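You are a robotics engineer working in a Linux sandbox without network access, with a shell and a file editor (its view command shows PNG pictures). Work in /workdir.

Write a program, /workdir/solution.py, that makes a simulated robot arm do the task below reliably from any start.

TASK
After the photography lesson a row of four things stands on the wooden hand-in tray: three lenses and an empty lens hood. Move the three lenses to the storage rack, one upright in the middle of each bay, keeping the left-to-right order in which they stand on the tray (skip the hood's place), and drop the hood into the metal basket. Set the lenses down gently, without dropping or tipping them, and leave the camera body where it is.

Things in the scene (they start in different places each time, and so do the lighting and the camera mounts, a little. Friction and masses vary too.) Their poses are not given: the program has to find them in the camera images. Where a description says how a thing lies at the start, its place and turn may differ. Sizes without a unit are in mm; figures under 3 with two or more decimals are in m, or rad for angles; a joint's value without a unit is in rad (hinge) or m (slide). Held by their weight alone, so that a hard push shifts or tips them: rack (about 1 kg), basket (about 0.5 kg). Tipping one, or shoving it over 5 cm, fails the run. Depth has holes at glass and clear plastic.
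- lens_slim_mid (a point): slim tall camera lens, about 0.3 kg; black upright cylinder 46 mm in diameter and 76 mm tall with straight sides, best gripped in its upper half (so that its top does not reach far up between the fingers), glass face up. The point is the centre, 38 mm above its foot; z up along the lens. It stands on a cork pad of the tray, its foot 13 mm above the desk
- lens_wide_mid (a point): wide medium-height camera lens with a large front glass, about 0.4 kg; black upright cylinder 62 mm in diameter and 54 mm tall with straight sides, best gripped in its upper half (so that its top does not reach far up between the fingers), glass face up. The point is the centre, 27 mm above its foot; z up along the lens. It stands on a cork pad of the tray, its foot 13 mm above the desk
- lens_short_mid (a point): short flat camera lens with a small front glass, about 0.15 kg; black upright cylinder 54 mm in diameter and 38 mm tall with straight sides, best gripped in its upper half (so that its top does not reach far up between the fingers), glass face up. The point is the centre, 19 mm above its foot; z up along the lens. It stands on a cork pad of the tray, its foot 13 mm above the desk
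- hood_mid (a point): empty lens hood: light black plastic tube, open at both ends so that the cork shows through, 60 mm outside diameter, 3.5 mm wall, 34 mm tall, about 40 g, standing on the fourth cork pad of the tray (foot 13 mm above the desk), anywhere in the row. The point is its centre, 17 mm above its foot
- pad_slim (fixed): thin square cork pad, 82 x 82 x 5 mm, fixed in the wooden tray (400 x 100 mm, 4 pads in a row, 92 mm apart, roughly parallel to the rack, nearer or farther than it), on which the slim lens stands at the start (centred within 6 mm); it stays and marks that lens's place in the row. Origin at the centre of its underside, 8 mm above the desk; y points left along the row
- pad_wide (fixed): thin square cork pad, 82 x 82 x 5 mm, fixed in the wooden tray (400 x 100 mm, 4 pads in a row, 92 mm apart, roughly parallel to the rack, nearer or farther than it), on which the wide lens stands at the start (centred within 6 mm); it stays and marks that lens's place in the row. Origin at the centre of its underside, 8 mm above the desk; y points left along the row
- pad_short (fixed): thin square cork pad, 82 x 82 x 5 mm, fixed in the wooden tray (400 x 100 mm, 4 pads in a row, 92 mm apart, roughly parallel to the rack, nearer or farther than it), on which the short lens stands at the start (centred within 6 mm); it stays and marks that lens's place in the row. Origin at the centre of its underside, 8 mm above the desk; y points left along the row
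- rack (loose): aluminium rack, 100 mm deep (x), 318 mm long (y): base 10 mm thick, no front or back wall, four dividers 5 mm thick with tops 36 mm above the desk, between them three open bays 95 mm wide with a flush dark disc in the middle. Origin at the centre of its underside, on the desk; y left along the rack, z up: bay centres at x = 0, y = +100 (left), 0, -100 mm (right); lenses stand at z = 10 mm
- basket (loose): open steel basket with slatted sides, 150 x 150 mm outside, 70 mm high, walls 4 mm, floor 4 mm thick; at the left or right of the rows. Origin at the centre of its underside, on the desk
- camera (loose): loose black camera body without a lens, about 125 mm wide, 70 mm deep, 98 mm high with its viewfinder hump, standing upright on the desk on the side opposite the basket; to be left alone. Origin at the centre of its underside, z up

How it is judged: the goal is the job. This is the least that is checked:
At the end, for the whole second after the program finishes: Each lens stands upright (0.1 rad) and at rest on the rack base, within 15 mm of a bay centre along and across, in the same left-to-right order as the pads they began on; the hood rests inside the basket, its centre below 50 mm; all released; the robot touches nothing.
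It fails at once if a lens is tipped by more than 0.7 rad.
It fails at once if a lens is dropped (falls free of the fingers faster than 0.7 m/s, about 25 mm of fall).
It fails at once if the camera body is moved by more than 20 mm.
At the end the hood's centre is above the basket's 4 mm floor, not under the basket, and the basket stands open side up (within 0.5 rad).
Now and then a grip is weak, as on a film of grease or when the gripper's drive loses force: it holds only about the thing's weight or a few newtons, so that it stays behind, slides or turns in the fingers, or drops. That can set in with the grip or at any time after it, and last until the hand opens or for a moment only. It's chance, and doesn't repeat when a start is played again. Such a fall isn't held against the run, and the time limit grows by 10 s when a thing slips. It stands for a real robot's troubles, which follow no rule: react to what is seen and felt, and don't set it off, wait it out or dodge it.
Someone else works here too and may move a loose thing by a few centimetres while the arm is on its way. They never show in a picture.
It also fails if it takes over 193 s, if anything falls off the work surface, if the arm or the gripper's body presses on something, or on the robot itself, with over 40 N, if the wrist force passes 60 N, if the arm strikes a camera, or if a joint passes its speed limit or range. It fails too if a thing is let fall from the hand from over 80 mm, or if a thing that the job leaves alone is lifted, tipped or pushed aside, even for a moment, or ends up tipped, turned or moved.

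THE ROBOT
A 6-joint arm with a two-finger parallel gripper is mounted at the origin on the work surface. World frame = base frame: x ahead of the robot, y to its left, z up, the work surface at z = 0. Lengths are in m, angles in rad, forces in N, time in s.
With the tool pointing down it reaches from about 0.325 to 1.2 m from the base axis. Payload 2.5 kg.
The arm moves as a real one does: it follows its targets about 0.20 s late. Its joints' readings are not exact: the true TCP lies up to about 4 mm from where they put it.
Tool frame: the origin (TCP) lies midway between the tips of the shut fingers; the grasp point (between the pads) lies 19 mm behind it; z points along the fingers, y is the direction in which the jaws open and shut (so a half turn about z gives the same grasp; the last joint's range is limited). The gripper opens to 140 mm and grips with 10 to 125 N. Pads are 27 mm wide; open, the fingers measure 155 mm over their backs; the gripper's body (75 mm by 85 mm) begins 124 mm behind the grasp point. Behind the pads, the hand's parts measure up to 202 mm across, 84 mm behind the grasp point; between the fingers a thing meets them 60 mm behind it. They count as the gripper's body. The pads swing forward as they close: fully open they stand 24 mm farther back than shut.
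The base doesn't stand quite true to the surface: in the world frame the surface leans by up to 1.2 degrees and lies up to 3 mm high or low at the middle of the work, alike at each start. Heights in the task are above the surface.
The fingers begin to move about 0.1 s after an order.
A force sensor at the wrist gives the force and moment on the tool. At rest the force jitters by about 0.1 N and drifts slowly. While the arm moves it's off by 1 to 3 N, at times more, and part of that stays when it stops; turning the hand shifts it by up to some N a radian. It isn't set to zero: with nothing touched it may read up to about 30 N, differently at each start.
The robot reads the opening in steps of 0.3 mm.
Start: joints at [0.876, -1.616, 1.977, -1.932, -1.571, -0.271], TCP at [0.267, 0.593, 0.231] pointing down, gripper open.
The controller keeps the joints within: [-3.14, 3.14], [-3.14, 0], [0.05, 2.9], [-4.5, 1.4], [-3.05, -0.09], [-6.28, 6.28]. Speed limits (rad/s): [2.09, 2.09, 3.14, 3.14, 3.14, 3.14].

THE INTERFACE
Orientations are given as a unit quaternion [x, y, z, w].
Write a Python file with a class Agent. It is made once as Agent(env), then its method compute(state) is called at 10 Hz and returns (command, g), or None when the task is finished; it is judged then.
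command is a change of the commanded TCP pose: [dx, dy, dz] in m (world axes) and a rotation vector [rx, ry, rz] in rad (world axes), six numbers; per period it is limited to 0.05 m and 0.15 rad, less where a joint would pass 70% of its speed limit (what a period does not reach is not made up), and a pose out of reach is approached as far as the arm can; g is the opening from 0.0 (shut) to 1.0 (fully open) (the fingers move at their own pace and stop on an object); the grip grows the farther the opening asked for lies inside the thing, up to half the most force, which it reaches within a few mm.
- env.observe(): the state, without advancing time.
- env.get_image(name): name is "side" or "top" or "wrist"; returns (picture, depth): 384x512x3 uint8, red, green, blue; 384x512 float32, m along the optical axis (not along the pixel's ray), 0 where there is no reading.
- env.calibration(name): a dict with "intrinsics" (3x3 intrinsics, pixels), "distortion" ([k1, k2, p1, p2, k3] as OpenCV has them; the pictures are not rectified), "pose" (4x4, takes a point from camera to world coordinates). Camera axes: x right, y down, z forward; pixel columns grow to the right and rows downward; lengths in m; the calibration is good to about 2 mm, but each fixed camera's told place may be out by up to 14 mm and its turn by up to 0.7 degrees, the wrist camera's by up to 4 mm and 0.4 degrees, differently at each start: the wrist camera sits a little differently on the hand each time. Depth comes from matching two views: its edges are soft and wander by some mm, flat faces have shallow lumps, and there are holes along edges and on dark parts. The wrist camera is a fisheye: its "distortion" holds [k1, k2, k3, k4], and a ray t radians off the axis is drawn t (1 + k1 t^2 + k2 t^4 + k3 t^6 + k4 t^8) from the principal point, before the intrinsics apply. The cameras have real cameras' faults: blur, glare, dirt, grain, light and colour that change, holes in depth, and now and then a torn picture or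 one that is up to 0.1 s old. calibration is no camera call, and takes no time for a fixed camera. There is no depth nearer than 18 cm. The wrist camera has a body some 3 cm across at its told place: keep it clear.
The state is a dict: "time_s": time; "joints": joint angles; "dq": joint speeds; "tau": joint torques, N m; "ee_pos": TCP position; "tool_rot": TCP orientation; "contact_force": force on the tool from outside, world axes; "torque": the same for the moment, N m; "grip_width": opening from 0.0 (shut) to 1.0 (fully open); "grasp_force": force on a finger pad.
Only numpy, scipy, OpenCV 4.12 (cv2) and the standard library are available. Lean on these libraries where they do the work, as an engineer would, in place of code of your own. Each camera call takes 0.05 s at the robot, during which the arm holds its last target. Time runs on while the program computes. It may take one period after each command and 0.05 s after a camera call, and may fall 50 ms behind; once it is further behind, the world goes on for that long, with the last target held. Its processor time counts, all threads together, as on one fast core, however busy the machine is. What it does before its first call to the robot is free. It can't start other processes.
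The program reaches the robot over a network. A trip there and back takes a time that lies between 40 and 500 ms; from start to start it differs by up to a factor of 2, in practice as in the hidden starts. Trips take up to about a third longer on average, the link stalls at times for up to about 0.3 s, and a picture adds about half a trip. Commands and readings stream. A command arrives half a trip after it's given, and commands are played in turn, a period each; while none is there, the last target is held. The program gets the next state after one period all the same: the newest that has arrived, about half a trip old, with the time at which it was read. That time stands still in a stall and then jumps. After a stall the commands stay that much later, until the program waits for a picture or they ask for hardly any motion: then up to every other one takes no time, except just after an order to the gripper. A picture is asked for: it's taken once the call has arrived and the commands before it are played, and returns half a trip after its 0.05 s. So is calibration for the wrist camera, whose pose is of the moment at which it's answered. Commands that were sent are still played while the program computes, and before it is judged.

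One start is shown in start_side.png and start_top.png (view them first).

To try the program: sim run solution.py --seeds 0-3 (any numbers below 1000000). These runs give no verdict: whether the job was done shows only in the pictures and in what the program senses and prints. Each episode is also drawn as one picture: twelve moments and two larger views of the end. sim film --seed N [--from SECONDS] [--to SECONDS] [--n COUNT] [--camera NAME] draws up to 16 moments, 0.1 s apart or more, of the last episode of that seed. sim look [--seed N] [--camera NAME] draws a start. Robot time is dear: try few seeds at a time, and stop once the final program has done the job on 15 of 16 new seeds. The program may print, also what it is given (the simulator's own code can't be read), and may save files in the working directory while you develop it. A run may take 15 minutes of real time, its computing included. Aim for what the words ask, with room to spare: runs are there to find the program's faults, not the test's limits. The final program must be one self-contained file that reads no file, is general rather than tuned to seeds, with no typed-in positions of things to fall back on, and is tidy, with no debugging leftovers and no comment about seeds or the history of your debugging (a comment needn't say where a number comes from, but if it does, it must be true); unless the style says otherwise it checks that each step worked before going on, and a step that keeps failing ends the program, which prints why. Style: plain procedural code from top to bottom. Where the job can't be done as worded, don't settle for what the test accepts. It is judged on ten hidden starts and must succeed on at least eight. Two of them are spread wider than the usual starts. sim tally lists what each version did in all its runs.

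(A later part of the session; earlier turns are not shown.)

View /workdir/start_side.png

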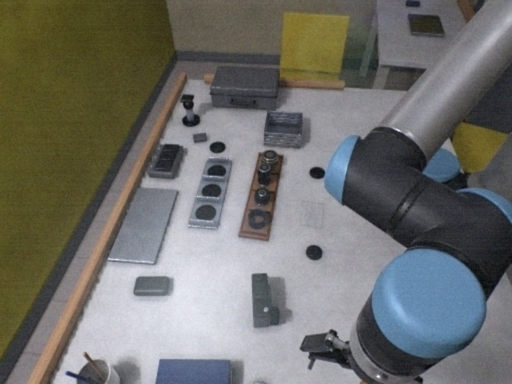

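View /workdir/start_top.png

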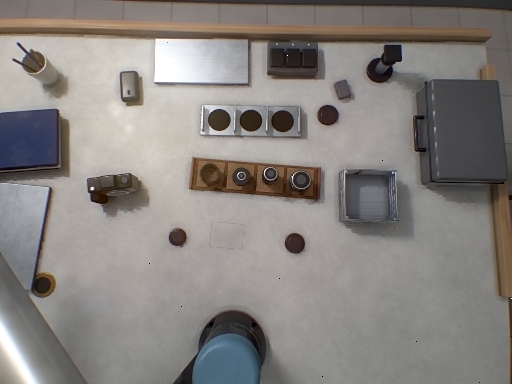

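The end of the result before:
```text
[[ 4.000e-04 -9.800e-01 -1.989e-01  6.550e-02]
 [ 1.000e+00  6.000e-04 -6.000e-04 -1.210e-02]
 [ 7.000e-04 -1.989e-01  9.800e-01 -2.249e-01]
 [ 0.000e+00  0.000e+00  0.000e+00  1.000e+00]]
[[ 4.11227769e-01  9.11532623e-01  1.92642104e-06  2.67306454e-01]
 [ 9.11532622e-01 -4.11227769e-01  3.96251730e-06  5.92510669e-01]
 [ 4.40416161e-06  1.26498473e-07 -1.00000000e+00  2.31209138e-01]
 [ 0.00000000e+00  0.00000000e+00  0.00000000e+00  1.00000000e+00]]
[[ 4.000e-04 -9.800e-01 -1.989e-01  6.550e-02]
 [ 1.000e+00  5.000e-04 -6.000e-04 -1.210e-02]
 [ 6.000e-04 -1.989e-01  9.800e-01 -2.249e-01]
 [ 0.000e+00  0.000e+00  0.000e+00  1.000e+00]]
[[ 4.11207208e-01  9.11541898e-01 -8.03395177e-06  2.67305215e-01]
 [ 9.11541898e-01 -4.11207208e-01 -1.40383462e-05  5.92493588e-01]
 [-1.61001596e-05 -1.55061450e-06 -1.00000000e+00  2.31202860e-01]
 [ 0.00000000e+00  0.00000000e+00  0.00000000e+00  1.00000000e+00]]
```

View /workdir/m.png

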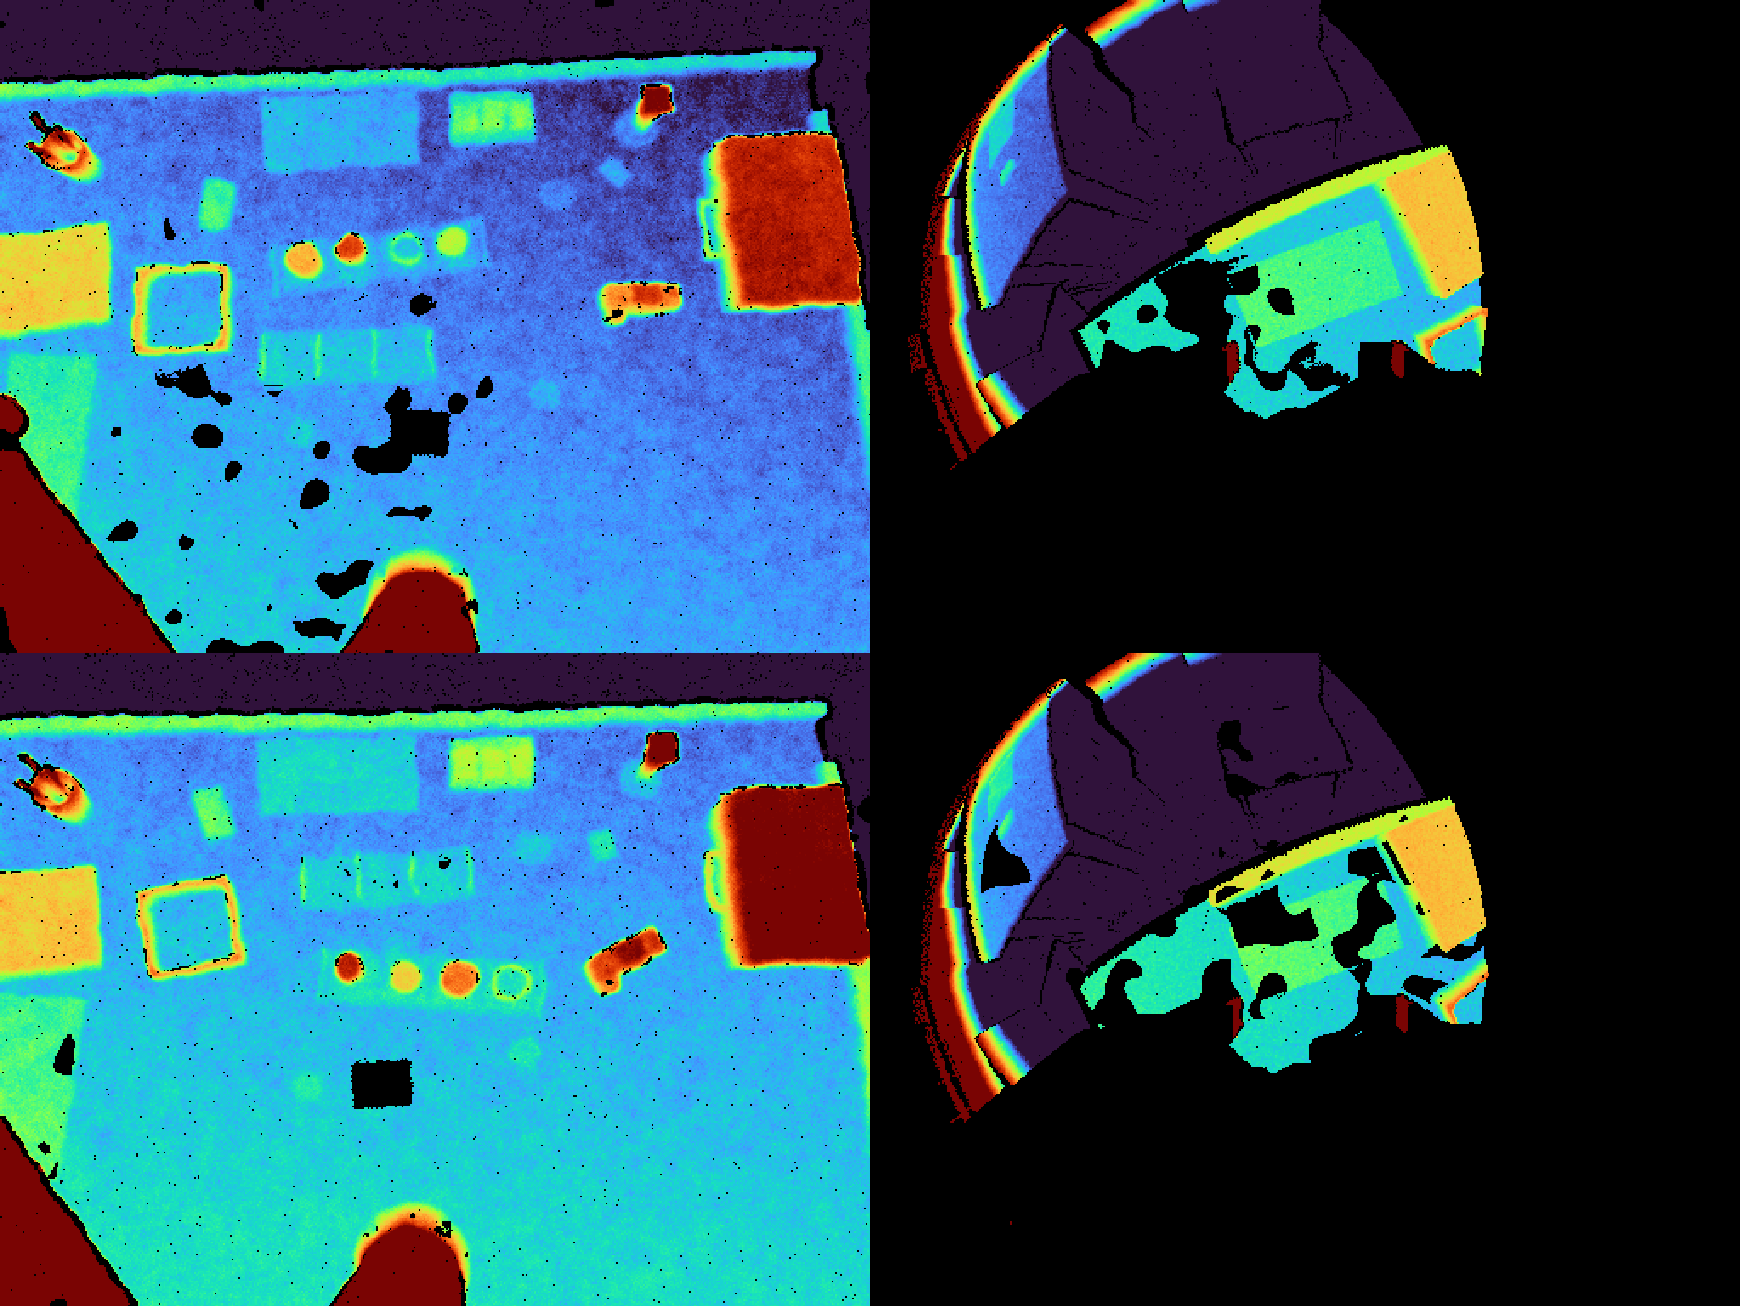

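```bash
cd /workdir; cat > v2.py <<'E'
import pickle,glob,numpy as np,cv2
def cloud(dep,c,fish):
    uv=np.stack(np.meshgrid(np.arange(512.),np.arange(384.)),-1).reshape(-1,1,2)
    r=(cv2.fisheye.undistortPoints if fish else cv2.undistortPoints)(uv,c['intrinsics'],c['distortion']).reshape(384,512,2)
    P=np.dstack([r*dep[...,None],dep])@c['pose'][:3,:3].T+c['pose'][:3,3]
    return P,(dep>0)&(np.linalg.norm(r,axis=2)<2)
def plane(P):
    Q=P[(abs(P[:,2])<.04)&(P[:,0]>.2)&(P[:,0]<.9)&(abs(P[:,1])<.6)][::5]
    A=np.c_[Q[:,:2],np.ones(len(Q))];k=np.ones(len(Q),bool)
    for t in [.01,.006,.004,.003,.003,.003]:
        p=np.linalg.lstsq(A[k],Q[k,2],rcond=None)[0];e=Q[:,2]-A@p;k=(e<t)&(e>-3*t)
    return p
if __name__=='__main__':
  out=[]
  for f in sorted(glob.glob('data/s_*.pkl')):
    d=pickle.load(open(f,'rb'));c=d['top_cal'];im,dep=d['top'][0]
    print('temporal',np.median(abs(dep-d['top'][1][1])))
    P,ok=cloud(dep,c,0);P=P[ok];p=plane(P);print(p)
    h=P[:,2]-P[:,:2]@p[:2]-p[2]
    H=np.full((170,400),-1.);i=((.85-P[:,0])/.003).astype(int);j=((.6-P[:,1])/.003).astype(int);k=(i>=0)&(i<170)&(j>=0)&(j<400)
    np.maximum.at(H,(i[k],j[k]),h[k])
    n,l,s,ce=cv2.connectedComponentsWithStats((H>.04).astype('u1'))
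    for a in range(1,n):
        if s[a,4]>50: print(round(.85-(ce[a,1]+.5)*.003,3),round(.6-(ce[a,0]+.5)*.003,3),s[a,4],np.median(H[l==a]))
    v=cv2.applyColorMap(np.clip((H+.01)/.1*255,0,255).astype('u1'),cv2.COLORMAP_TURBO); v[H==-1]=0
    out.append(cv2.resize(v,None,fx=3,fy=3,interpolation=cv2.INTER_NEAREST))
    X,Y=np.meshgrid(.85-np.arange(510)*.001,.6-np.arange(1200)*.001,indexing='ij')
    W=np.dstack([X,Y,X*p[0]+Y*p[1]+p[2]+.01]).reshape(-1,3);C=(W-c['pose'][:3,3])@c['pose'][:3,:3]
    uv=cv2.projectPoints(C,np.zeros(3),np.zeros(3),c['intrinsics'],c['distortion'])[0].reshape(510,1200,2).astype('f4')
    out.append(cv2.remap(im,uv,None,cv2.INTER_CUBIC))
  cv2.imwrite('m.png',np.vstack(out[2:]))
E
python3 v2.py
```

View /workdir/m.png

```text
temporal 0.0030976534
[-0.02287405  0.01210263  0.00045375]
0.836 -0.125 226 0.047656788196175776
0.837 -0.205 87 0.049496366494308164
0.827 -0.429 162 0.12559663558721582
0.786 0.591 74 0.08385610809383164
0.607 -0.565 1783 0.11140320935109307
0.575 0.574 772 0.05644871363998552
0.611 -0.065 194 0.051579818851487616
0.596 0.117 169 0.08956579007633787
0.582 0.204 281 0.06739627756646796
0.505 0.42 527 0.057210065585278816
0.483 -0.378 542 0.08124544068434139
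temporal 0.0029158592
[-0.02200546  0.00404448  0.01000841]
0.814 0.58 152 0.08224564064690784
0.837 -0.451 109 0.12234493789578922
0.619 -0.575 1308 0.1101832390012905
0.594 0.565 1049 0.055662748565783016
0.571 0.364 509 0.05688139766715321
0.489 -0.371 607 0.08251234419310711
0.489 0.096 161 0.08720391411112606
0.475 0.001 197 0.0508573128038073
0.466 -0.092 334 0.06827782058200912
```

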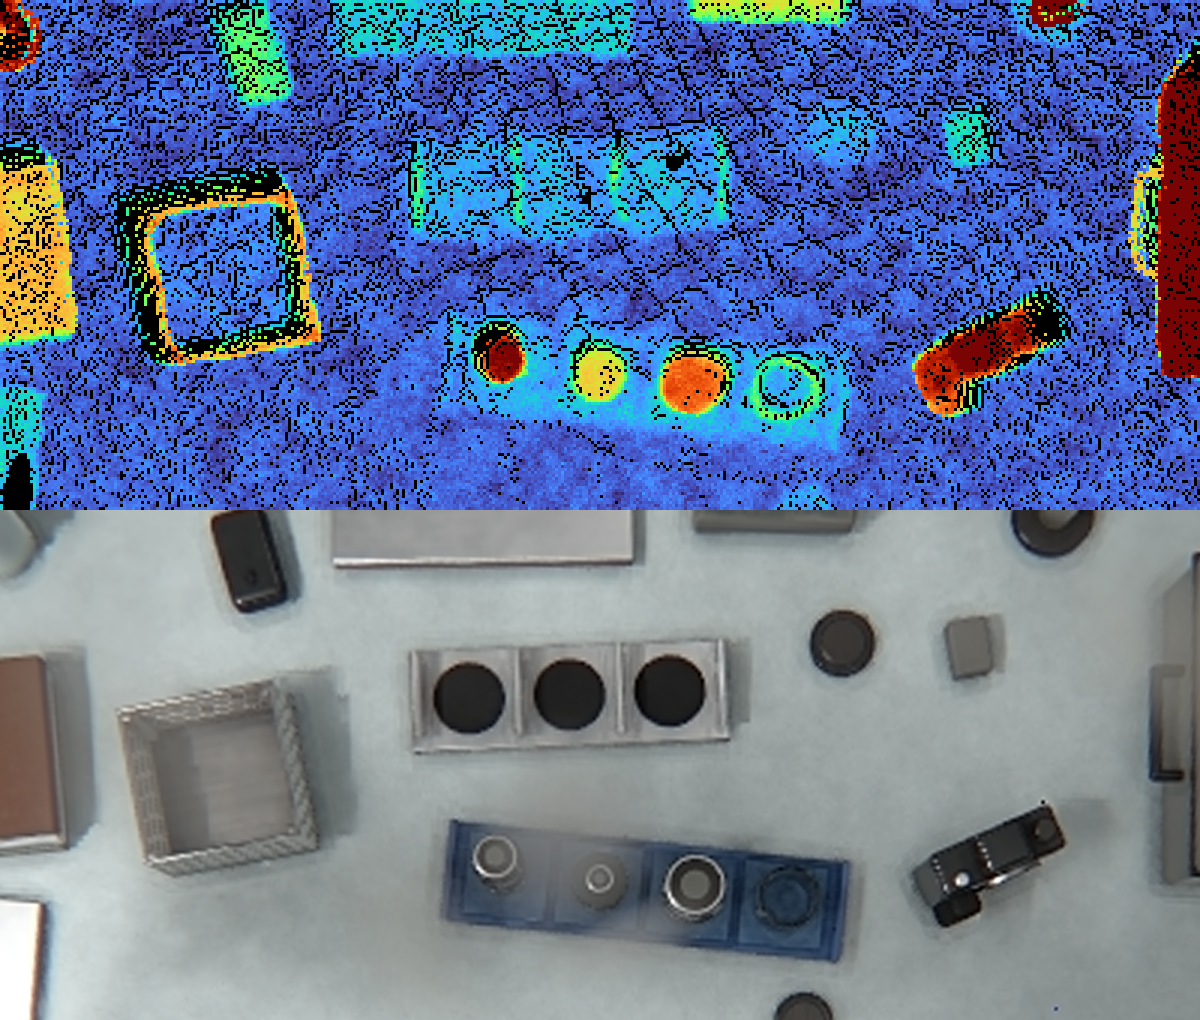

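```bash
cd /workdir; (sed -n '1,/^if __name__/p' v2.py | head -n -1; cat <<'E'
from scipy.spatial.transform import Rotation as R
class Agent:
    def __init__(s, env):
        s.env=env; s.g=1.; s.gen=s.run(); s.log=[]; s.ims=[]; s.tag=''
    def compute(s, st):
        s.st=st
        c=next(s.gen,None)
        if c is None:
            pickle.dump((s.log,s.ims),open('data/probe.pkl','wb')); return None
        s.log.append((s.tag,s.p.copy(),s.g,st))
        return c,s.g
    def wait(s,n):
        for _ in range(n): yield np.zeros(6)
    def go(s,p,yaw=None,v=.25,w=7,lin=False):
        yaw=s.yaw if yaw is None else yaw
        d=np.array(p)-s.p; dy=yaw-s.yaw
        n=int(max(np.linalg.norm(d)/v,abs(dy)/1.1,.5)*(10 if lin else 15))
        u=np.linspace(0,1,n+1); u=np.diff(u if lin else u*u*(3-2*u))
        for a in u:
            s.p=s.p+a*d; s.yaw+=a*dy
            yield np.r_[a*d,0,0,a*dy]
        yield from s.wait(w)
    def look(s,tag,n='wrist'):
        im,dep=s.env.get_image(n);c=s.env.calibration(n);s.ims.append((tag,n,im,dep,c,s.env.observe()))
        P,ok=cloud(dep,c,n=='wrist');P=P[ok];p=plane(P);h=P[:,2]-P[:,:2]@p[:2]-p[2]
        k=(abs(h-.067)<.007)&(np.linalg.norm(P[:,:2]-[.466,-.092],axis=1)<.06)
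        m=P[k,:2].mean(0) if k.any() else np.zeros(2)
        print(tag,n,np.round(m,4),k.sum(),np.round(p,4),round(p@[.466,-.092,1],4),np.round(s.st['ee_pos']-s.p,4))
        return m,p
    def run(s):
        s.p=s.st['ee_pos'].copy();M=R.from_quat(s.st['tool_rot']).as_matrix();s.yaw=np.arctan2(M[1,1],M[0,1])
        s.look('start','top')
        yield from s.go([.55,-.05,.2],0);s.look('high')
        yield from s.go([.466,-.092,.12],0);a,p=s.look('hover')
        yield from s.go(s.p,np.pi);b,p=s.look('hover2')
        m=(a+b)/2;z=p@np.r_[m,1]
        s.g=.105/.14
        yield from s.go([*m,.12]);s.look('hover3')
        yield from s.go([*m,z+.067-.034],v=.1);s.look('down')
        s.tag='close';s.g=.045/.14;yield from s.wait(15);s.look('closed')
        s.tag='lift';z0=s.p[2];yield from s.go([*m,z0+.02],v=.05,w=10)
        s.tag='lower';yield from s.go([*m,z0+.004],v=.05,w=10)
        f0=s.st['contact_force'][2];s.tag='touch'
        for i in range(25):
            if s.st['contact_force'][2]-f0>2.5:break
            s.p[2]-=.0004;yield np.array([0,0,-.0004,0,0,0])
        s.tag='hold';yield from s.wait(8)
        s.tag='carry';yield from s.go([*m,z0+.045],v=.1,w=0)
        yield from s.go([.57,-.07,z0+.045],v=.1);s.look('corr')
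        yield from s.go([.658,-.07,z0+.045],v=.1);s.look('bayR');s.look('bayR','top');s.look('bayR','side')
        yield from s.go([.656,.03,z0+.045],v=.1);s.look('bayM')
        yield from s.go([.654,.13,z0+.045],v=.1);s.look('bayL')
        yield from s.go([.654,.13,z0+.1],v=.1)
        yield from s.go([.571,.37,z0+.1],v=.2);s.look('basket')
E
) > probe.py; sim run probe.py --seeds 0
cat > v3.py <<'E'
from v2 import *
log,ims=pickle.load(open('data/probe.pkl','rb'))
np.set_printoptions(precision=2,suppress=True,linewidth=200)
for t,p,g,s in log:
    if t: print(t,round(s['time_s'],2),round(p[2]*1e3,1),(s['ee_pos']-p)*1e3,s['contact_force'],s['torque'],round(s['grip_width']*140,1),round(s['grasp_force'],1))
T=[]
for tag,n,im,dep,c,s in ims[1:]:
    P,ok=cloud(dep,c,n=='wrist');p=plane(P[ok]);h=P[...,2]-P[...,:2]@p[:2]-p[2]
    v=cv2.applyColorMap(np.clip((h+.01)/.11*255,0,255).astype('u1'),cv2.COLORMAP_TURBO); v[~ok]=0
    a=im[...,::-1]
    if n=='wrist':a=a[90:282,128:384];v=v[90:282,128:384]
    t=np.hstack([cv2.resize(x,(448,336),interpolation=cv2.INTER_CUBIC) for x in(a,v)]);cv2.putText(t,tag,(5,20),0,.7,(0,0,255),2);T.append(t)
T+=[T[0]*0]*(16-len(T))
for k in(0,1):cv2.imwrite(f'm{k}.png',np.vstack([np.hstack(T[i:i+2]) for i in range(k*8,k*8+8,2)]))
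E
python3 v3.py | head -130
```

View /workdir/m0.png

View /workdir/m1.png

```text
seed 0: ran (49.17 s, 0.23 s of it while the program computed)
  peaks (forces smoothed over 0.04 s; joint_speed as a share of its limit): {'wrist_N': 46.58, 'joint_speed': 0.35}
  printed:
    start top [ 0.4649 -0.0917] 285 [-0.022  0.004  0.01 ] -0.0006 [0. 0. 0.]
    high wrist [ 0.4642 -0.0969] 332 [-0.0234 -0.0033  0.0141] 0.0035 [-0.0002  0.0004  0.    ]
    hover wrist [ 0.4604 -0.0961] 600 [-0.0245 -0.0036  0.0141] 0.003 [0.0019 0.001  0.0019]
    hover2 wrist [ 0.4628 -0.0938] 590 [-0.0122 -0.001   0.0087] 0.0032 [0. 0. 0.]
    hover3 wrist [ 0.4617 -0.0947] 553 [-0.0123 -0.001   0.0088] 0.0032 [0.0001 0.     0.    ]
    down wrist [ 0.4616 -0.0954] 1263 [-0.0122 -0.0008  0.0084] 0.0028 [-0.      0.      0.0004]
    closed wrist [ 0.4629 -0.0959] 1172 [-0.0122 -0.0009  0.0083] 0.0027 [ 0.0005 -0.0003  0.0005]
    corr wrist [0. 0.] 0 [-0.0114 -0.0008  0.0072] 0.002 [-0.001  -0.0001 -0.0002]
    bayR wrist [0. 0.] 0 [-0.0111 -0.0009  0.0061] 0.001 [-0.0007  0.0001 -0.0003]
    bayR top [0. 0.] 0 [-0.0216  0.0039  0.0098] -0.0006 [-0.0007  0.0001 -0.0003]
    bayR side [0. 0.] 0 [-0.03    0.0085  0.0018] -0.013 [-0.0007  0.0001 -0.0003]
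    bayM wrist [0. 0.] 0 [-0.0104 -0.0007  0.0059] 0.0012 [-0.0003 -0.0002 -0.0003]
    bayL wrist [0. 0.] 0 [-0.0098 -0.0002  0.0057] 0.0012 [-0.0003 -0.0002 -0.0003]
    basket wrist [0. 0.] 0 [-0.0089  0.0007  0.0062] 0.002 [-0.0001 -0.0007 -0.0003]
seed 0 drawn, picture: /workdir/pics/film_3_0.png
1 run
close 18.73 36.2 [-0.03  0.02  0.35] [  3.4    3.78 -11.33] [ 0.15 -0.01  0.05] 104.9 0.0
close 19.77 36.2 [-0.    0.02  0.01] [  3.42   3.49 -11.43] [ 0.14 -0.01  0.04] 104.9 0.0
close 19.86 36.2 [0.   0.02 0.02] [  3.63   3.52 -11.23] [ 0.14 -0.    0.05] 104.9 0.0
close 19.95 36.2 [0.02 0.01 0.02] [  3.46   3.46 -11.35] [ 0.13 -0.01  0.03] 104.9 0.0
close 20.08 36.2 [0.02 0.01 0.02] [  3.41   3.53 -11.43] [ 0.15 -0.    0.03] 104.9 0.0
close 20.17 36.2 [0.01 0.02 0.01] [  3.49   3.55 -11.57] [ 0.14 -0.01  0.03] 93.1 0.0
close 20.27 36.2 [0.02 0.01 0.03] [  3.61   3.64 -11.57] [0.13 0.   0.04] 68.2 0.0
close 20.38 36.2 [ 0.56 -0.34  0.56] [ 2.35  4.83 -0.1 ] [0.65 0.8  0.03] 57.8 61.6
close 20.48 36.2 [ 0.55 -0.31  0.55] [ 2.36  4.77 -0.27] [0.65 0.78 0.04] 57.8 61.6
close 20.56 36.2 [ 0.55 -0.32  0.56] [ 2.39  4.73 -0.19] [0.64 0.78 0.03] 57.8 61.6
close 20.66 36.2 [ 0.53 -0.32  0.55] [ 2.31  4.79 -0.33] [0.64 0.78 0.02] 57.8 61.6
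close 20.73 36.2 [ 0.55 -0.33  0.56] [ 2.23  4.87 -0.28] [0.65 0.78 0.03] 57.8 61.6
close 20.88 36.2 [ 0.54 -0.32  0.56] [ 2.41  4.61 -0.19] [0.65 0.8  0.02] 57.8 61.6
close 20.98 36.2 [ 0.54 -0.31  0.54] [ 2.35  4.65 -0.1 ] [0.66 0.79 0.03] 57.8 61.6
close 21.08 36.2 [ 0.54 -0.32  0.54] [ 2.34  4.67 -0.31] [0.64 0.79 0.04] 57.8 61.6
lift 21.15 37.3 [ 0.54 -0.32 -0.56] [ 2.46  4.87 -0.32] [0.65 0.77 0.02] 57.8 61.6
lift 22.43 40.2 [ 0.53 -0.32 -3.43] [ 2.53  4.92 -0.07] [0.65 0.78 0.02] 57.8 61.6
lift 22.5 44.1 [ 0.54 -0.31 -7.32] [ 2.45  4.86 -0.29] [0.66 0.78 0.04] 57.8 61.6
lift 22.6 48.3 [  0.54  -0.32 -11.59] [ 2.37  4.92 -0.21] [0.65 0.78 0.03] 57.8 61.6
lift 22.67 52.3 [  0.56  -0.32 -15.48] [ 2.18  4.64 -0.24] [0.66 0.78 0.04] 57.8 61.6
lift 22.86 55.1 [  0.5   -0.3  -18.31] [ 4.09  4.07 -4.45] [0.34 0.14 0.04] 57.8 61.7
lift 22.93 56.2 [  0.32  -0.17 -19.29] [  4.35   3.21 -11.96] [ 0.   -0.2   0.05] 57.5 62.6
lift 23.01 56.2 [ -0.21   0.14 -18.72] [  3.03   3.61 -14.69] [0.14 0.03 0.04] 57.5 62.9
lift 23.1 56.2 [ -0.29   0.2  -16.71] [  3.24   3.65 -14.61] [0.13 0.02 0.04] 57.5 62.9
lift 23.23 56.2 [ -0.28   0.2  -12.24] [  3.14   3.92 -14.35] [0.14 0.02 0.04] 57.5 62.9
lift 23.32 56.2 [-0.23  0.15 -8.7 ] [  3.51   3.77 -14.59] [0.13 0.02 0.03] 57.5 62.9
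lift 23.45 56.2 [-0.19  0.14 -4.38] [  3.1    3.65 -14.16] [0.15 0.02 0.06] 57.5 62.9
lift 23.55 56.2 [-0.16  0.12 -2.05] [  3.82   3.61 -14.2 ] [0.13 0.   0.04] 57.5 62.9
lift 23.65 56.2 [-0.18  0.13 -0.91] [  3.24   2.97 -14.58] [0.12 0.02 0.04] 57.5 62.9
lift 23.69 56.2 [-0.2   0.13 -0.67] [  2.96   3.03 -14.37] [0.12 0.02 0.04] 57.5 62.9
lift 23.77 56.2 [-0.19  0.16 -0.4 ] [  3.41   3.34 -14.41] [0.12 0.02 0.04] 57.5 62.9
lift 23.93 56.2 [-0.23  0.16 -0.25] [  3.51   3.28 -14.78] [0.13 0.02 0.04] 57.5 62.9
lower 24.06 55.3 [-0.24  0.17  0.65] [  3.41   3.21 -14.78] [0.12 0.02 0.03] 57.5 62.9
lower 24.06 53.0 [-0.24  0.17  2.94] [  3.41   3.21 -14.78] [0.12 0.02 0.03] 57.5 62.9
lower 24.06 49.9 [-0.24  0.17  6.06] [  3.41   3.21 -14.78] [0.12 0.02 0.03] 57.5 62.9
lower 24.34 46.5 [-0.24  0.17  9.48] [  3.44   3.02 -14.77] [0.14 0.01 0.04] 57.5 62.9
lower 24.44 43.4 [-0.24  0.17 12.61] [  3.45   3.28 -14.72] [0.13 0.01 0.03] 57.5 62.9
lower 24.5 41.1 [-0.26  0.17 14.88] [  3.45   3.13 -14.78] [0.13 0.02 0.05] 57.5 62.9
lower 24.65 40.2 [-0.22  0.16 15.34] [  3.12   3.42 -14.3 ] [0.14 0.01 0.05] 57.5 62.9
lower 24.71 40.2 [-0.19  0.14 14.77] [  3.05   3.33 -14.47] [0.15 0.02 0.04] 57.5 62.9
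lower 24.86 40.2 [-0.19  0.14 11.75] [  3.79   3.61 -14.5 ] [0.14 0.02 0.04] 57.5 62.9
lower 24.93 40.2 [-0.2   0.15  9.86] [  3.26   3.7  -14.6 ] [0.13 0.03 0.04] 57.5 62.9
lower 25.02 40.2 [-0.23  0.16  6.8 ] [  3.81   3.19 -15.04] [ 0.12 -0.    0.04] 57.5 62.9
lower 25.15 40.2 [-0.26  0.18  3.28] [  3.4    3.31 -14.82] [0.14 0.01 0.04] 57.5 62.9
lower 25.25 40.2 [-0.29  0.22  1.35] [  3.72   2.89 -14.67] [0.14 0.01 0.04] 57.5 62.9
lower 25.34 40.2 [-0.29  0.18  0.45] [  3.12   3.65 -14.62] [0.14 0.02 0.05] 57.5 62.9
lower 25.44 40.2 [-0.27  0.2   0.02] [  3.54   3.62 -14.59] [0.14 0.   0.05] 57.5 62.9
lower 25.5 40.2 [-0.26  0.18 -0.09] [  3.55   3.7  -14.48] [0.14 0.01 0.04] 57.5 62.9
lower 25.6 40.2 [-0.26  0.17 -0.18] [  3.49   3.36 -14.37] [0.13 0.01 0.04] 57.5 62.9
touch 25.71 39.8 [-0.25  0.18  0.2 ] [  3.31   3.49 -14.39] [0.13 0.01 0.04] 57.5 62.9
touch 25.78 39.4 [-0.24  0.17  0.6 ] [  3.67   3.66 -14.27] [0.13 0.01 0.03] 57.5 62.9
touch 25.78 39.0 [-0.24  0.17  1.  ] [  3.67   3.66 -14.27] [0.13 0.01 0.03] 57.5 62.9
touch 26.06 38.6 [-0.25  0.19  1.38] [  3.45   3.43 -14.07] [0.13 0.02 0.04] 57.5 62.9
touch 26.16 38.2 [-0.24  0.16  1.79] [  3.49   3.4  -14.47] [0.12 0.01 0.05] 57.5 62.9
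touch 26.23 37.8 [-0.23  0.16  2.17] [  3.54   3.37 -14.25] [0.14 0.01 0.05] 57.5 62.9
touch 26.3 37.4 [-0.24  0.17  2.46] [  3.58   3.59 -14.55] [0.13 0.   0.04] 57.5 62.9
touch 26.38 37.0 [-0.23  0.17  2.65] [  3.23   3.17 -14.52] [0.14 0.02 0.05] 57.5 62.9
touch 26.55 36.6 [-0.24  0.17  2.43] [  3.37   3.28 -14.61] [0.13 0.01 0.04] 57.5 62.9
touch 26.64 36.2 [-0.22  0.16  2.5 ] [  3.32   3.35 -14.57] [0.12 0.02 0.04] 57.5 62.9
touch 26.74 35.8 [-0.23  0.17  2.49] [  3.22   3.29 -14.56] [0.12 0.01 0.04] 57.5 62.9
touch 26.84 35.4 [-0.24  0.16  2.48] [  3.11   3.16 -14.44] [0.11 0.02 0.03] 57.5 62.9
touch 26.92 35.0 [-0.25  0.18  2.58] [  3.35   3.28 -14.62] [0.13 0.02 0.04] 57.5 62.9
touch 26.92 34.6 [-0.25  0.18  2.98] [  3.35   3.28 -14.62] [0.13 0.02 0.04] 57.5 62.9
hold 27.15 34.6 [-0.07  0.04  2.25] [ 1.65  4.56 -5.25] [0.6  0.97 0.02] 57.5 63.6
hold 27.25 34.6 [ 0.22 -0.16  2.17] [0.21 5.6  1.65] [0.96 1.66 0.01] 57.5 64.2
hold 27.36 34.6 [ 0.51 -0.34  2.1 ] [-1.21  6.56  7.95] [1.24 2.24 0.01] 57.5 64.7
hold 27.46 34.6 [ 0.72 -0.5   2.02] [-2.42  7.31 14.11] [1.53 2.78 0.01] 57.5 65.2
hold 27.55 34.6 [ 0.98 -0.65  1.97] [-3.7   8.29 20.27] [1.8  3.34 0.01] 57.5 65.7
hold 27.65 34.6 [ 1.26 -0.85  1.89] [-5.18  9.04 27.24] [ 2.12  3.95 -0.  ] 57.5 66.3
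hold 27.73 34.6 [ 1.45 -0.98  1.87] [-5.84  9.5  30.13] [2.25 4.22 0.  ] 57.5 66.5
hold 27.86 34.6 [ 1.58 -1.05  1.83] [-6.26  9.58 32.23] [2.34 4.4  0.01] 57.5 66.7
carry 27.94 37.2 [ 1.63 -1.11 -0.73] [-6.53  9.65 32.77] [ 2.39  4.5  -0.  ] 57.5 66.7
carry 27.98 43.9 [ 1.63 -1.1  -7.39] [-6.92 10.04 33.  ] [2.42 4.56 0.  ] 57.5 66.7
carry 28.09 53.0 [  1.63  -1.08 -16.5 ] [-6.91 10.09 33.4 ] [ 2.46  4.64 -0.01] 57.5 66.8
carry 28.19 62.9 [  1.62  -1.09 -26.43] [-7.14 10.   33.75] [ 2.47  4.66 -0.01] 57.5 66.8
carry 28.35 72.0 [  1.64  -1.1  -35.52] [-7.    9.92 33.49] [ 2.46  4.63 -0.01] 57.5 66.8
carry 28.42 78.6 [  1.54  -1.01 -42.08] [-1.31  6.52 18.23] [1.2  2.25 0.03] 57.5 65.8
carry 28.42 81.2 [  1.54  -1.01 -44.66] [-1.31  6.52 18.23] [1.2  2.25 0.03] 57.5 65.8
carry 28.42 81.2 [  0.32  -1.29 -44.66] [-1.31  6.52 18.23] [1.2  2.25 0.03] 57.5 65.8
carry 28.71 81.2 [ -4.97  -0.86 -34.5 ] [  3.6    3.99 -14.83] [0.13 0.01 0.05] 57.5 62.9
carry 28.85 81.2 [-10.01  -2.27 -24.  ] [  3.38   3.16 -14.01] [0.14 0.   0.04] 57.5 62.9
carry 28.95 81.2 [-17.09  -3.77 -19.68] [  3.56   3.84 -14.89] [0.14 0.02 0.04] 57.5 62.9
carry 29.03 81.2 [-25.39  -5.6  -14.9 ] [  3.32   3.87 -14.63] [0.14 0.01 0.05] 57.5 62.9
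carry 29.13 81.2 [-34.45  -7.77  -8.56] [  4.17   3.45 -13.9 ] [0.12 0.   0.04] 57.5 62.9
carry 29.23 81.2 [-44.06  -9.99  -3.9 ] [  3.38   2.89 -14.61] [0.14 0.03 0.04] 57.5 62.9
carry 29.35 81.2 [-53.3  -12.08  -1.42] [  3.21   3.62 -13.74] [0.11 0.06 0.04] 57.5 62.9
carry 29.45 81.2 [-61.08 -13.84  -0.7 ] [  3.06   3.49 -14.44] [0.12 0.08 0.04] 57.5 62.9
carry 29.53 81.2 [-67.58 -15.34  -0.43] [  2.62   4.51 -15.27] [0.14 0.09 0.04] 57.5 62.9
carry 29.6 81.2 [-73.25 -16.65  -0.3 ] [  2.53   3.74 -15.32] [0.11 0.08 0.04] 57.5 62.9
carry 29.7 81.2 [-74.91 -17.07  -0.2 ] [  3.75   3.39 -15.41] [0.12 0.05 0.04] 57.5 62.9
carry 29.81 81.2 [-73.36 -16.74  -0.16] [  3.12   4.46 -14.44] [0.12 0.04 0.04] 57.5 62.9
carry 29.93 81.2 [-68.27 -15.61  -0.12] [  3.88   3.92 -15.24] [0.11 0.05 0.04] 57.5 62.9
carry 30.04 81.2 [-60.47 -13.83  -0.11] [  3.34   2.93 -14.64] [0.12 0.01 0.04] 57.5 62.9
carry 30.13 81.2 [-52.61 -12.04  -0.12] [  2.83   3.72 -13.77] [ 0.15 -0.    0.04] 57.5 62.9
carry 30.15 81.2 [-50.93 -11.67  -0.1 ] [  2.79   3.4  -14.11] [0.13 0.   0.04] 57.5 62.9
carry 30.35 81.2 [-31.74  -7.24  -0.13] [  3.99   3.7  -15.52] [ 0.15 -0.01  0.03] 57.5 62.9
carry 30.45 81.2 [-23.07  -5.24  -0.12] [  3.55   3.47 -14.89] [ 0.15 -0.03  0.05] 57.5 62.9
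carry 30.54 81.2 [-16.08  -3.61  -0.17] [  3.63   3.4  -14.12] [ 0.14 -0.04  0.04] 57.5 62.9
carry 30.63 81.2 [-10.18  -2.26  -0.15] [  3.02   3.21 -14.97] [ 0.15 -0.05  0.05] 57.5 62.9
carry 30.73 81.2 [-5.4  -1.11 -0.18] [  3.23   3.99 -14.21] [ 0.15 -0.07  0.04] 57.5 62.9
carry 30.85 81.2 [-2.17 -0.33 -0.23] [  3.98   3.85 -14.3 ] [ 0.15 -0.05  0.05] 57.5 62.9
carry 30.95 81.2 [-2.46 -0.06 -0.22] [  3.27   3.39 -13.93] [ 0.14 -0.01  0.05] 57.5 62.9
carry 32.07 81.2 [-5.87  0.13 -0.26] [  3.58   3.37 -14.47] [0.13 0.   0.04] 57.5 62.9
carry 32.17 81.2 [-12.17   0.14  -0.26] [  3.55   3.48 -14.39] [0.13 0.   0.03] 57.5 62.9
carry 32.31 81.2 [-20.13   0.14  -0.25] [  3.72   3.26 -14.54] [0.13 0.01 0.04] 57.5 62.9
carry 32.38 81.2 [-29.29   0.13  -0.26] [  3.43   3.38 -14.6 ] [0.13 0.02 0.03] 57.5 62.9
carry 32.48 81.2 [-38.67   0.13  -0.24] [  3.13   3.6  -14.28] [0.12 0.07 0.05] 57.5 62.9
carry 32.58 81.2 [-46.94   0.15  -0.28] [  3.15   3.48 -14.44] [0.12 0.09 0.04] 57.5 62.9
carry 32.69 81.2 [-52.55   0.15  -0.25] [  2.98   3.94 -13.86] [0.14 0.07 0.04] 57.5 62.9
carry 32.8 81.2 [-55.35   0.11  -0.22] [  3.12   3.35 -14.43] [0.13 0.05 0.05] 57.5 62.9
carry 32.9 81.2 [-56.39   0.09  -0.24] [  3.55   3.24 -14.45] [0.13 0.05 0.04] 57.5 62.9
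carry 33.0 81.2 [-54.68   0.08  -0.2 ] [  3.21   3.37 -14.23] [ 0.14 -0.03  0.03] 57.5 62.9
carry 33.1 81.2 [-50.45   0.07  -0.18] [  3.18   4.28 -14.01] [0.14 0.05 0.04] 57.5 62.9
carry 33.16 81.2 [-46.66   0.08  -0.18] [  4.4    4.04 -14.56] [0.15 0.03 0.05] 57.5 62.9
carry 33.26 81.2 [-37.23   0.05  -0.17] [  4.69   3.93 -14.63] [0.14 0.01 0.05] 57.5 62.9
carry 33.41 81.2 [-24.3    0.04  -0.12] [  3.63   3.3  -14.56] [0.14 0.   0.04] 57.5 62.9
carry 33.5 81.2 [-17.38   0.07  -0.2 ] [  3.48   4.34 -14.39] [ 0.14 -0.02  0.04] 57.5 62.9
carry 33.61 81.2 [-10.15   0.06  -0.21] [  4.37   3.71 -14.26] [ 0.12 -0.04  0.04] 57.5 62.9
carry 33.69 81.2 [-5.87  0.05 -0.22] [  4.01   3.76 -14.39] [ 0.13 -0.07  0.03] 57.5 62.9
carry 33.73 81.2 [-4.58  0.07 -0.24] [  3.42   3.83 -14.41] [ 0.16 -0.05  0.05] 57.5 62.9
carry 33.83 81.2 [-2.02  0.07 -0.26] [  4.25   3.37 -14.02] [ 0.13 -0.05  0.05] 57.5 62.9
carry 33.97 81.2 [-0.69 -1.18 -0.3 ] [  3.18   3.22 -14.29] [ 0.13 -0.    0.04] 57.5 62.9
carry 36.27 81.2 [-0.19 -4.74 -0.29] [  3.51   3.4  -14.17] [0.12 0.   0.03] 57.5 62.9
carry 36.42 81.2 [ -0.06 -10.28  -0.27] [  3.32   3.26 -14.3 ] [0.13 0.   0.04] 57.5 62.9
carry 36.57 81.2 [  0.07 -17.41  -0.3 ] [  3.35   3.38 -14.28] [0.12 0.02 0.05] 57.5 62.9
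carry 36.67 81.2 [  0.25 -25.82  -0.28] [  3.38   3.35 -14.42] [0.14 0.01 0.04] 57.5 62.9
carry 36.77 81.2 [  0.43 -34.96  -0.29] [  3.35   3.1  -14.38] [0.1  0.01 0.05] 57.5 62.9
carry 36.87 81.2 [  0.62 -43.97  -0.28] [  3.35   2.95 -14.27] [ 0.08 -0.01  0.04] 57.5 62.9
carry 36.97 81.2 [  0.79 -51.59  -0.27] [  3.55   3.27 -14.49] [0.07 0.   0.04] 57.5 62.9
carry 37.08 81.2 [  0.89 -56.43  -0.28] [  3.38   2.61 -14.1 ] [ 0.07 -0.    0.05] 57.5 62.9
Exception ignored on flushing sys.stdout:
BrokenPipeError: [Errno 32] Broken pipe
```

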